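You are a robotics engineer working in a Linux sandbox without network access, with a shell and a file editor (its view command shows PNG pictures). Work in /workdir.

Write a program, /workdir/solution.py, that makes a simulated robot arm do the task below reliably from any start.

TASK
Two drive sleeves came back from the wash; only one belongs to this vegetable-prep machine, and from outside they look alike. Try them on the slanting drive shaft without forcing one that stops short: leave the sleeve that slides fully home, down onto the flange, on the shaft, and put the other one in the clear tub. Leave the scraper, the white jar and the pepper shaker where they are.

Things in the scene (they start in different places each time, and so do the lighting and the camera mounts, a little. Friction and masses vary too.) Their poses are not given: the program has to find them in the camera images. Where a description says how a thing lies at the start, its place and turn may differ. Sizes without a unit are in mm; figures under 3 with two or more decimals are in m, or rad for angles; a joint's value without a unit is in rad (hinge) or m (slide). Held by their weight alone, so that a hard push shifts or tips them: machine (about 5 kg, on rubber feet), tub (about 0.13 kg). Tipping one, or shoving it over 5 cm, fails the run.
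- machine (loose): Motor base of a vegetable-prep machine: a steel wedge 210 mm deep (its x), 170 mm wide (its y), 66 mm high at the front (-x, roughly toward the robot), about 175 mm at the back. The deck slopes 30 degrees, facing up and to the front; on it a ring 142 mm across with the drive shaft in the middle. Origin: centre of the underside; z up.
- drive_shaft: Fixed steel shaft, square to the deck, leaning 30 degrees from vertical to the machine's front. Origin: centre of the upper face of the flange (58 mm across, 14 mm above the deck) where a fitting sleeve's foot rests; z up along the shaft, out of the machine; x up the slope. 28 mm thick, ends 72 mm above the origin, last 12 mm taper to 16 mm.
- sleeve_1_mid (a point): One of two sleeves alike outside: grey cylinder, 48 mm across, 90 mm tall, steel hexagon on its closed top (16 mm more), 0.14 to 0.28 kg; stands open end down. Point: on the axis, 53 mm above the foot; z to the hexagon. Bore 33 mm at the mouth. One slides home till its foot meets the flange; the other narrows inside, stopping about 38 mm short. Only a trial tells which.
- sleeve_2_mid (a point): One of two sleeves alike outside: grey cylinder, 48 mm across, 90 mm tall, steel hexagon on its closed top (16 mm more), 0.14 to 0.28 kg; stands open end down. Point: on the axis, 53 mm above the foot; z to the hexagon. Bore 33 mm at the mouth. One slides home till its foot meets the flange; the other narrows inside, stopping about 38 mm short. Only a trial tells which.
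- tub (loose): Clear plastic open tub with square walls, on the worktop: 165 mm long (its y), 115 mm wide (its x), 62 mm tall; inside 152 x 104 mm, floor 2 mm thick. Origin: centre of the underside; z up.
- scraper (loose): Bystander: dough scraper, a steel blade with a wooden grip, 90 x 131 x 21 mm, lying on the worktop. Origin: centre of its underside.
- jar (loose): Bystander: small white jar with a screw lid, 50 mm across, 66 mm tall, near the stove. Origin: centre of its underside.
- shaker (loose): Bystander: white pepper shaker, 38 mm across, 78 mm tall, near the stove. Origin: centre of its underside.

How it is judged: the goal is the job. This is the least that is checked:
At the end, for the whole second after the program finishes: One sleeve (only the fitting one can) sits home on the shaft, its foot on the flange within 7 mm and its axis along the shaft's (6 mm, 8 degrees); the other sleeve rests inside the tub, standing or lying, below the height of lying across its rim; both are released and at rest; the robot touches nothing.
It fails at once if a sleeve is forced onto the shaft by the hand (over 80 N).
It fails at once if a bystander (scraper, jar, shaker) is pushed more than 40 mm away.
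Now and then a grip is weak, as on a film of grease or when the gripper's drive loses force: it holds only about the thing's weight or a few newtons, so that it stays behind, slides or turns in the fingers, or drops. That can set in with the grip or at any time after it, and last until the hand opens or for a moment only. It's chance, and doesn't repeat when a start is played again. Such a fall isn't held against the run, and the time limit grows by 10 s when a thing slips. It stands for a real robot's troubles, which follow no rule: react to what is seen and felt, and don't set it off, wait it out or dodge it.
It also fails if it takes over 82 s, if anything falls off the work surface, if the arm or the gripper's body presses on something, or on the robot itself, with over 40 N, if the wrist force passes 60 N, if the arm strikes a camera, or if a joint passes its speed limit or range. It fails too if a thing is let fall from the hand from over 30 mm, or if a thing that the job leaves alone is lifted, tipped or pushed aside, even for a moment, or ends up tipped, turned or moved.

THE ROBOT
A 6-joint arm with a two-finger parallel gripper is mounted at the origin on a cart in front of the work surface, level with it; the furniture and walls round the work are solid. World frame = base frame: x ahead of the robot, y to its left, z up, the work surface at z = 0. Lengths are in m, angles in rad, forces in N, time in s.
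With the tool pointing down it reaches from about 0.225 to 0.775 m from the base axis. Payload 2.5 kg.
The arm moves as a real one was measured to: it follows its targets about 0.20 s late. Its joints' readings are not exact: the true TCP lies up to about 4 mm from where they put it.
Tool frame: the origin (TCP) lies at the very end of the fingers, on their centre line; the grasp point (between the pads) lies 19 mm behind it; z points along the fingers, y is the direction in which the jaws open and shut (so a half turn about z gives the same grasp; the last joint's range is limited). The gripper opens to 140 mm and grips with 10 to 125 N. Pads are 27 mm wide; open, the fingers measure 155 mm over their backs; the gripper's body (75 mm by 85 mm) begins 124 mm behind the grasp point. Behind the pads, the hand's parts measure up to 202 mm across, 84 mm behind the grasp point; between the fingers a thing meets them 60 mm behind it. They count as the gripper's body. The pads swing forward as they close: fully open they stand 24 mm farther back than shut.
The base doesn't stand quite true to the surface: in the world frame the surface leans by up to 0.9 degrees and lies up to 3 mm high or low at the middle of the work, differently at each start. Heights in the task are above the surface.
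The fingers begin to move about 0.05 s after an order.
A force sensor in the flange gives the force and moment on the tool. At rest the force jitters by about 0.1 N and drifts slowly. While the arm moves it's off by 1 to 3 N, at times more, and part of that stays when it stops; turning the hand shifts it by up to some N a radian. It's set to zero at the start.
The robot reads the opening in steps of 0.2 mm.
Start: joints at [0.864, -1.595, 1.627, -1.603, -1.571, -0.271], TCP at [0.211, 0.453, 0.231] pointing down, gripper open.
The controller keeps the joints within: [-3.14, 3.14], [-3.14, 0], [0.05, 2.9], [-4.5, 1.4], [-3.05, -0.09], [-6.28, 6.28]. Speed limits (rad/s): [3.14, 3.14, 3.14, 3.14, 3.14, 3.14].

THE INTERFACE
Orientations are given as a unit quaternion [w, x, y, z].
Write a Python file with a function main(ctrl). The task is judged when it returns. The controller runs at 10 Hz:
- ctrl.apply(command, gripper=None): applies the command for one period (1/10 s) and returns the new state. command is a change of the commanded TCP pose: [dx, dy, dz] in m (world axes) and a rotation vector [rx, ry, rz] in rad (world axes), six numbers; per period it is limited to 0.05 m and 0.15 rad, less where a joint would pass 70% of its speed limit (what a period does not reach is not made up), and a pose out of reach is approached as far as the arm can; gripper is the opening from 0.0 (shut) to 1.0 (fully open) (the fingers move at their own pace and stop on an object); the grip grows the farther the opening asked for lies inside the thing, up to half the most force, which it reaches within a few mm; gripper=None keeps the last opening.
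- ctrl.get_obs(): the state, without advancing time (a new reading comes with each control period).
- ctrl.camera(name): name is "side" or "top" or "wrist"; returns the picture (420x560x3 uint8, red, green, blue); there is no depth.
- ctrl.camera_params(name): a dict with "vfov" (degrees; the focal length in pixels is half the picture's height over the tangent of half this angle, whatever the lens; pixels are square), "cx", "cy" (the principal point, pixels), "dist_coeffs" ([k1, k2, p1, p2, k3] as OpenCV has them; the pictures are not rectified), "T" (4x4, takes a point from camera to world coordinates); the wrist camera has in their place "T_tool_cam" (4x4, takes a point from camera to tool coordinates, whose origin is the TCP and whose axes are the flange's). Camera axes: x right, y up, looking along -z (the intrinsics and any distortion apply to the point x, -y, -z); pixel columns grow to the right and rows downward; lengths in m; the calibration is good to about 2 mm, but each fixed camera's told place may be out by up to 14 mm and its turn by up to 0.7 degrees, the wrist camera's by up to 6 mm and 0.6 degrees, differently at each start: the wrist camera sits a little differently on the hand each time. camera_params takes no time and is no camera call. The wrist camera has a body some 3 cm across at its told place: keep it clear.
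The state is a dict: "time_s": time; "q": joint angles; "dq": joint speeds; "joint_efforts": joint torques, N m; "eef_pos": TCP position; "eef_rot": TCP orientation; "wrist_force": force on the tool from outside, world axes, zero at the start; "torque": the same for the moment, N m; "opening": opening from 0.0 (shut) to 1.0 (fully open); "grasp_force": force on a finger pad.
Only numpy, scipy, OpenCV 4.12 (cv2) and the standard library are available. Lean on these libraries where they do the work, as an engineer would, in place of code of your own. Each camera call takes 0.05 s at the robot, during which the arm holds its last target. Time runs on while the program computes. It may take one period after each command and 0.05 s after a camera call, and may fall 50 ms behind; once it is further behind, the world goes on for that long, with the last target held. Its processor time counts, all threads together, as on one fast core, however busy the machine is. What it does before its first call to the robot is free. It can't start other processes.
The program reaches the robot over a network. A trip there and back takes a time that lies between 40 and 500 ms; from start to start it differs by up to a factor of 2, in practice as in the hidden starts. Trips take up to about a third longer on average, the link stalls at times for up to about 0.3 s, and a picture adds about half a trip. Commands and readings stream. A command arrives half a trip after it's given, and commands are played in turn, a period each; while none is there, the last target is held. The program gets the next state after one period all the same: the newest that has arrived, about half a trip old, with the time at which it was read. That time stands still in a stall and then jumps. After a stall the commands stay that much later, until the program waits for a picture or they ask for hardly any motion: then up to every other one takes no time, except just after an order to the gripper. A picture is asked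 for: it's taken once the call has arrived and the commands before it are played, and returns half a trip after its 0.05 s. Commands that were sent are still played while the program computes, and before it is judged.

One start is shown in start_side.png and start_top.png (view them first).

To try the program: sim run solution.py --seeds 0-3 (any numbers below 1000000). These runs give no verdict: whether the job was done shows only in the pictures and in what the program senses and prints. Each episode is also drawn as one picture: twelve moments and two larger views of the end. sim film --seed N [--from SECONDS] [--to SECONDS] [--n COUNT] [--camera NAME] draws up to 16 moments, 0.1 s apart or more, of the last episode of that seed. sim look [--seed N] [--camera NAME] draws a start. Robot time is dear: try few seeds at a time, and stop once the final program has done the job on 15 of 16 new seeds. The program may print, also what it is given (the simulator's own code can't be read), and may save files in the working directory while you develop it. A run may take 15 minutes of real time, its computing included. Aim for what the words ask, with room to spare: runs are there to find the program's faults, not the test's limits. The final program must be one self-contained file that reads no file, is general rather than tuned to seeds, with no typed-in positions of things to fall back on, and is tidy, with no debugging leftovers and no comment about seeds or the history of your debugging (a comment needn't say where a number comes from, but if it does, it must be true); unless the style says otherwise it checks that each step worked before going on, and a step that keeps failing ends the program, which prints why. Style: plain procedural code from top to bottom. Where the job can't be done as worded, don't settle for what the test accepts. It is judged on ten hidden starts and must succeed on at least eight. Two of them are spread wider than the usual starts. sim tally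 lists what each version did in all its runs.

View /workdir/start_side.png

View /workdir/start_top.png

```bash
cd /workdir; ls -la; sim --help; sim run --help; sim look --help; sim film --help; nproc; python3 -c "import cv2,scipy,numpy;print(cv2.__version__,scipy.__version__,numpy.__version__)"
```

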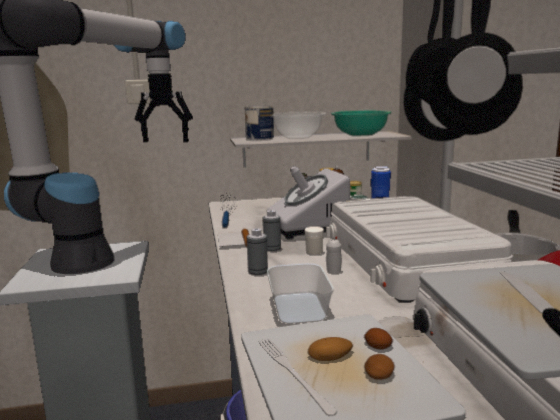

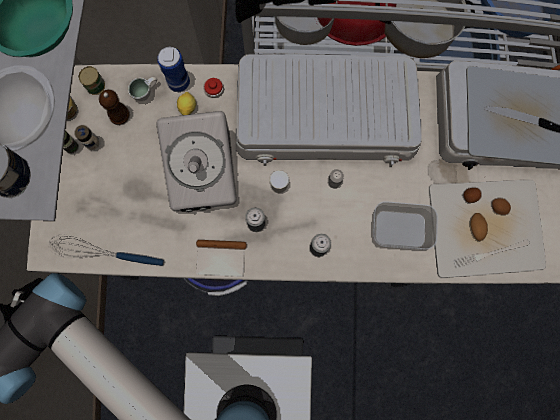

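```text
total 736
drwxr-xr-x  3 agent agent   4096 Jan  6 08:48 .
drwxr-xr-x 23 root  root    4096 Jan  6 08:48 ..
drwxr-xr-x  2 agent agent   4096 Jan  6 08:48 pics
-rw-r--r--  1 agent agent 364007 Jan  1  1970 start_side.png
-rw-r--r--  1 agent agent 372876 Jan  1  1970 start_top.png
usage: sim [-h] {run,look,film,tally} ...

positional arguments:
  {run,look,film,tally}

options:
  -h, --help            show this help message and exit
usage: sim run [-h] [--seeds SEEDS] [--film] program

positional arguments:
  program

options:
  -h, --help     show this help message and exit
  --seeds SEEDS
  --film
usage: sim look [-h] [--seed SEED] [--camera CAMERA]

options:
  -h, --help       show this help message and exit
  --seed SEED
  --camera CAMERA
usage: sim film [-h] [--seed SEED] [--from START] [--to STOP] [--n N]
                [--camera CAMERA]

options:
  -h, --help       show this help message and exit
  --seed SEED
  --from START
  --to STOP
  --n N
  --camera CAMERA
4
4.12.0 1.16.1 2.3.5
```

```bash
cd /workdir; for s in 0 1 2 3 4 5; do sim look --seed $s --camera top; done; sim look --seed 0 --camera wrist; sim look --seed 0; ls pics; sim tally
```

```text
picture: /workdir/pics/look_1.png
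picture: /workdir/pics/look_2.png
picture: /workdir/pics/look_3.png
picture: /workdir/pics/look_4.png
picture: /workdir/pics/look_5.png
picture: /workdir/pics/look_6.png
picture: /workdir/pics/look_7.png
picture: /workdir/pics/look_8.png
look_1.png
look_2.png
look_3.png
look_4.png
look_5.png
look_6.png
look_7.png
look_8.png
no runs yet
```

```bash
cd /workdir; python3 -c "
import cv2,numpy as np
im=[cv2.imread(f'pics/look_{i}.png') for i in range(1,9)]
print([i.shape for i in im])
cv2.imwrite('m.png',np.vstack([np.hstack(im[0:3]),np.hstack(im[3:6])]))
"
```

View /workdir/m.png

View /workdir/pics/look_7.png

View /workdir/pics/look_8.png

```text
[(420, 560, 3), (420, 560, 3), (420, 560, 3), (420, 560, 3), (420, 560, 3), (420, 560, 3), (420, 560, 3), (420, 560, 3)]
```

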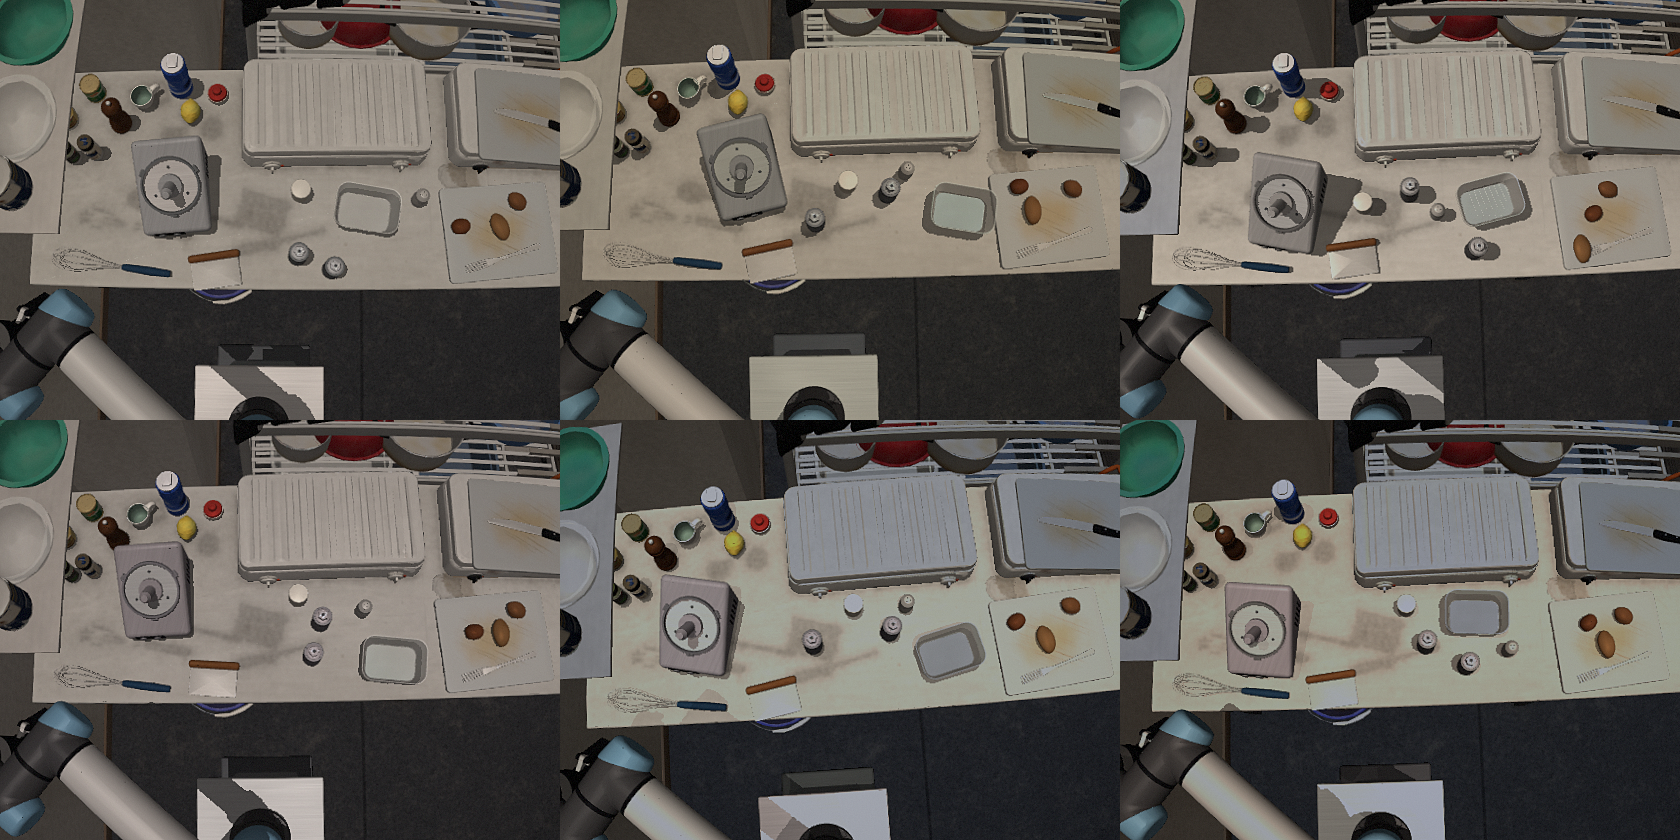

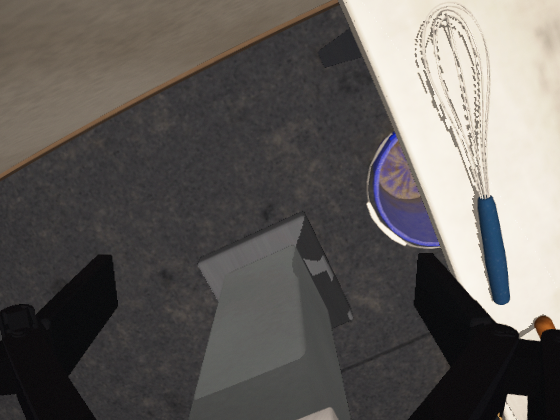

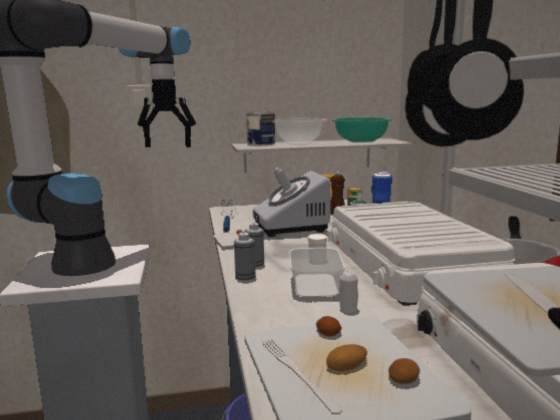

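```bash
cd /workdir; mkdir -p d; cat > probe0.py <<'E'
import numpy as np, cv2, pickle, time
np.set_printoptions(precision=4,suppress=True)
def main(ctrl):
    print(ctrl.get_obs())
    for n in ('top','side','wrist'):
        print(n, ctrl.camera_params(n))
        im=ctrl.camera(n); print(ctrl.get_obs()['time_s'])
    for i in range(12):
        o=ctrl.apply([0,0,0.02 if i<4 else 0,0,0,0],1.0); print(o['time_s'],o['eef_pos'],o['wrist_force'])
E
sim run probe0.py --seeds 0
```

```text
seed 0: ran (3.02 s)
  peaks (forces smoothed over 0.04 s; joint_speed as a share of its limit): {'wrist_N': 1.27, 'joint_speed': 0.17}
  printed:
    {'time_s': 0.0, 'q': array([ 0.8637, -1.5945,  1.6272, -1.6035, -1.5708, -0.2714]), 'dq': array([ 0.0005, -0.    , -0.0006, -0.0003, -0.0004, -0.0004]), 'joint_efforts': array([ -0.0316, -23.025 , -23.6791,  -2.6189,  -0.0191,   0.0016]), 'eef_pos': array([0.2111, 0.4533, 0.2312]), 'eef_rot': array([ 0.    ,  0.8432,  0.5375, -0.    ]), 'wrist_force': array([0., 0., 0.]), 'torque': array([-0.    , -0.0007,  0.0004]), 'grasp_force': 0.0, 'opening': 1.0006857142857142}
    top {'vfov': 41.65019709442552, 'cx': 273.0004425084849, 'cy': 210.38637927849865, 'dist_coeffs': array([-0.2088,  0.    ,  0.    ,  0.    ,  0.    ]), 'T': array([[-0.0031,  0.9808, -0.195 ,  0.2725],
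           [-1.    , -0.0043, -0.0058, -0.0413],
           [-0.0065,  0.1949,  0.9808,  1.3973],
           [ 0.    ,  0.    ,  0.    ,  1.    ]])}
    0.1167
    side {'vfov': 44.80821144724532, 'cx': 283.6838584919534, 'cy': 217.22953760636418, 'dist_coeffs': array([0.0241, 0.    , 0.    , 0.    , 0.    ]), 'T': array([[ 0.9826,  0.0712, -0.1715,  0.2821],
           [-0.1832,  0.2206, -0.958 , -1.3128],
           [-0.0304,  0.9728,  0.2298,  0.4076],
           [ 0.    ,  0.    ,  0.    ,  1.    ]])}
    0.2417
    wrist {'vfov': 48.407609768353254, 'cx': 283.6591092501234, 'cy': 205.2682215735458, 'dist_coeffs': array([-0.1585,  0.    ,  0.    ,  0.    ,  0.    ]), 'T_tool_cam': array([[-0.0007,  0.9689,  0.2476,  0.0833],
           [ 1.    ,  0.0008, -0.0001,  0.0095],
           [-0.0003,  0.2476, -0.9689, -0.2244],
           [ 0.    ,  0.    ,  0.    ,  1.    ]])}
    0.45
    0.55 [0.2111 0.4533 0.2312] [-0.0448 -0.2079 -0.0863]
    0.6417 [0.2109 0.4531 0.2335] [-0.1515  0.3903 -1.3261]
    0.7167 [0.211  0.4532 0.2411] [-0.4186 -0.0433 -1.393 ]
    0.85 [0.2113 0.4536 0.2627] [ 0.1723 -0.5362 -0.4209]
    0.95 [0.2114 0.4537 0.2814] [-0.3959 -0.5341 -0.6759]
    1.05 [0.2115 0.4538 0.298 ] [-0.164   0.0602  1.0684]
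    1.15 [0.2114 0.4536 0.3061] [0.1525 0.0843 0.1868]
    1.25 [0.2112 0.4534 0.3093] [-0.0896 -0.0236 -0.0992]
    1.35 [0.2111 0.4533 0.3105] [-0.0256 -0.1862 -0.0705]
    1.4417 [0.2111 0.4533 0.3109] [-0.203   0.067  -0.4203]
    1.55 [0.211  0.4533 0.3111] [ 0.0267  0.0358 -0.3019]
    1.65 [0.2111 0.4533 0.3112] [ 0.0084  0.4321 -0.2284]
seed 0 drawn, picture: /workdir/pics/film_1_0.png
1 run
```

```bash
cd /workdir; cat > probe1.py <<'E'
import numpy as np, cv2, pickle, time
from scipy.spatial.transform import Rotation as Rot
np.set_printoptions(precision=4,suppress=True)
def pose(o): 
    w,x,y,z=o['eef_rot']; return np.array(o['eef_pos']),Rot.from_quat([x,y,z,w])
def orient(yaw,tilt=0):
    return Rot.from_euler('z',yaw,degrees=True)*Rot.from_euler('y',-tilt,degrees=True)*Rot.from_euler('x',180,degrees=True)
def main(ctrl):
    D={'par':{n:ctrl.camera_params(n) for n in ('top','side','wrist')},'shots':[],'log':[]}
    def shot(n):
        im=ctrl.camera(n); D['shots'].append((n,im,ctrl.get_obs()))
    shot('top');shot('side');shot('wrist')
    cur=list(pose(ctrl.get_obs()))
    def move(p,R,g=None,settle=7):
        dp=np.array(p)-cur[0]; dr=(R*cur[1].inv()).as_rotvec()
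        n=int(max(4,np.linalg.norm(dp)/0.025,np.linalg.norm(dr)/0.07))+1
        s=0.5-0.5*np.cos(np.linspace(0,np.pi,n+1))
        for d in np.diff(s): D['log'].append(ctrl.apply(np.r_[dp*d,dr*d],g))
        for i in range(settle): D['log'].append(ctrl.apply(np.zeros(6),g))
        cur[:]=[np.array(p),R]
        o=ctrl.get_obs(); print(o['time_s'],o['eef_pos']-p,o['q'],o['wrist_force'],o['opening'])
    move([0.44,0.2,0.32],orient(0,30)); shot('wrist')
    move([0.48,0.2,0.26],orient(0,30),0.35); shot('wrist')
    move([0.45,-0.1,0.33],orient(0,14),1.0); shot('wrist')
    move([0.45,-0.3,0.33],orient(0,14)); shot('wrist')
    move([0.47,-0.17,0.2],orient(0,0),0.0,12); shot('wrist')
    pickle.dump(D,open('/workdir/d/p1_%d.pkl'%int(D['par']['top']['T'][0,3]*1e6),'wb'))
    print(D['par']['wrist'], int(D['par']['top']['T'][0,3]*1e6))
E
sim run probe1.py --seeds 0-3; ls d
```

```text
seed 0: ran (11.77 s)
  peaks (forces smoothed over 0.04 s; joint_speed as a share of its limit): {'wrist_N': 1.45, 'joint_speed': 0.33}
  printed:
    2.95 [-0.0001  0.     -0.    ] [ 0.2288 -1.9884  1.9442 -2.0388 -1.6844  0.1989] [ 6.1646 -6.3674  4.1803] 1.0006857142857142
    4.2917 [-0.0001  0.      0.    ] [ 0.2024 -1.8885  2.0373 -2.2342 -1.6715  0.1759] [ 5.9366 -6.2714  4.4683] 0.3496714285714286
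    6.4333 [-0.  0. -0.] [-0.6263 -1.8742  1.6811 -1.577  -1.4286 -0.612 ] [ 7.0306 -6.2904  1.8987] 0.9992642857142858
    8.0833 [-0.      0.0001 -0.    ] [-0.9722 -1.6449  1.4837 -1.5492 -1.3696 -0.958 ] [ 7.2852 -6.2193  2.0345] 0.9992642857142858
    10.2333 [-0.  0. -0.] [-0.6185 -1.5897  1.7024 -1.6834 -1.5708 -0.6186] [ 6.957  -7.0105  0.0574] 0.0
    {'vfov': 48.407609768353254, 'cx': 283.6591092501234, 'cy': 205.2682215735458, 'dist_coeffs': array([-0.1585,  0.    ,  0.    ,  0.    ,  0.    ]), 'T_tool_cam': array([[-0.0007,  0.9689,  0.2476,  0.0833],
           [ 1.    ,  0.0008, -0.0001,  0.0095],
           [-0.0003,  0.2476, -0.9689, -0.2244],
           [ 0.    ,  0.    ,  0.    ,  1.    ]])} 272542
seed 1: ran (11.48 s)
  peaks (forces smoothed over 0.04 s; joint_speed as a share of its limit): {'wrist_N': 1.45, 'joint_speed': 0.33}
  printed:
    2.8333 [-0.  0. -0.] [ 0.2287 -1.9884  1.9442 -2.0388 -1.6843  0.1989] [-8.5303  0.1809 -2.3864] 1.0006857142857142
    4.175 [-0. -0.  0.] [ 0.2023 -1.8885  2.0373 -2.2343 -1.6714  0.1758] [-8.4722 -0.2216 -1.8883] 0.3496714285714286
    6.3 [ 0.  0. -0.] [-0.6263 -1.8741  1.681  -1.577  -1.4285 -0.612 ] [-7.5249 -0.1303 -0.9582] 0.9992642857142858
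    7.9167 [-0.  0. -0.] [-0.9722 -1.6449  1.4837 -1.5493 -1.3696 -0.958 ] [-7.3495 -0.2347 -0.772 ] 0.9992642857142858
    10.05 [ 0.     -0.0001  0.    ] [-0.6185 -1.5896  1.7022 -1.6835 -1.5708 -0.6185] [-6.5485 -0.2114  0.4228] 0.0
    {'vfov': 48.407609768353254, 'cx': 283.6591092501234, 'cy': 205.2682215735458, 'dist_coeffs': array([-0.1585,  0.    ,  0.    ,  0.    ,  0.    ]), 'T_tool_cam': array([[-0.0007,  0.9689,  0.2476,  0.0833],
           [ 1.    ,  0.0008, -0.0001,  0.0095],
           [-0.0003,  0.2476, -0.9689, -0.2244],
           [ 0.    ,  0.    ,  0.    ,  1.    ]])} 279262
seed 2: ran (11.77 s)
  peaks (forces smoothed over 0.04 s; joint_speed as a share of its limit): {'wrist_N': 1.47, 'joint_speed': 0.33}
  printed:
    2.975 [-0.0001  0.      0.    ] [ 0.2289 -1.9884  1.9442 -2.0388 -1.6844  0.1989] [-2.4664 -1.1475  0.0016] 1.0006857142857142
    4.3167 [-0.  0.  0.] [ 0.2024 -1.8885  2.0373 -2.2343 -1.6715  0.1758] [-2.5627 -1.2387  0.3295] 0.3496714285714286
    6.4583 [-0.  0. -0.] [-0.6263 -1.8742  1.6811 -1.577  -1.4285 -0.6122] [-2.1442 -1.2758 -0.1405] 0.9992642857142858
    8.1 [-0.      0.0001  0.    ] [-0.9722 -1.645   1.4838 -1.5492 -1.3695 -0.9582] [-2.1158 -1.3183  0.1969] 0.9992642857142858
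    10.2333 [-0.  0.  0.] [-0.6186 -1.5897  1.7024 -1.6834 -1.5708 -0.6185] [-2.3241 -1.6651  0.2527] 0.0
    {'vfov': 48.407609768353254, 'cx': 283.6591092501234, 'cy': 205.2682215735458, 'dist_coeffs': array([-0.1585,  0.    ,  0.    ,  0.    ,  0.    ]), 'T_tool_cam': array([[-0.0007,  0.9689,  0.2476,  0.0833],
           [ 1.    ,  0.0008, -0.0001,  0.0095],
           [-0.0003,  0.2476, -0.9689, -0.2245],
           [ 0.    ,  0.    ,  0.    ,  1.    ]])} 251597
seed 3: ran (11.55 s)
  peaks (forces smoothed over 0.04 s; joint_speed as a share of its limit): {'wrist_N': 1.45, 'joint_speed': 0.33}
  printed:
    2.825 [-0.  0.  0.] [ 0.2288 -1.9884  1.9441 -2.0388 -1.6845  0.1989] [-0.0257 -1.7831  0.2802] 1.0006857142857142
    4.1583 [-0. -0.  0.] [ 0.2024 -1.8885  2.0373 -2.2343 -1.6715  0.1759] [-0.0495 -1.9952  0.7579] 0.3496714285714286
    6.2833 [-0.  0.  0.] [-0.6263 -1.8742  1.6809 -1.577  -1.4285 -0.612 ] [ 0.6123 -1.5321 -0.075 ] 0.9992642857142858
    7.9 [-0.  0.  0.] [-0.9722 -1.6449  1.4837 -1.5492 -1.3696 -0.9581] [ 0.3218 -1.6473  0.1887] 0.9992642857142858
    10.1 [-0. -0.  0.] [-0.6185 -1.5897  1.7023 -1.6834 -1.5708 -0.6185] [ 0.6125 -2.0607 -0.1497] 0.0
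    {'vfov': 48.407609768353254, 'cx': 283.6591092501234, 'cy': 205.2682215735458, 'dist_coeffs': array([-0.1585,  0.    ,  0.    ,  0.    ,  0.    ]), 'T_tool_cam': array([[-0.0007,  0.9689,  0.2476,  0.0833],
           [ 1.    ,  0.0008, -0.0001,  0.0095],
           [-0.0003,  0.2476, -0.9689, -0.2244],
           [ 0.    ,  0.    ,  0.    ,  1.    ]])} 248645
seed 0 drawn, picture: /workdir/pics/film_5_0.png
seed 1 drawn, picture: /workdir/pics/film_5_1.png
seed 2 drawn, picture: /workdir/pics/film_5_2.png
seed 3 drawn, picture: /workdir/pics/film_5_3.png
4 run
p1_248645.pkl
p1_251597.pkl
p1_272542.pkl
p1_279262.pkl
```

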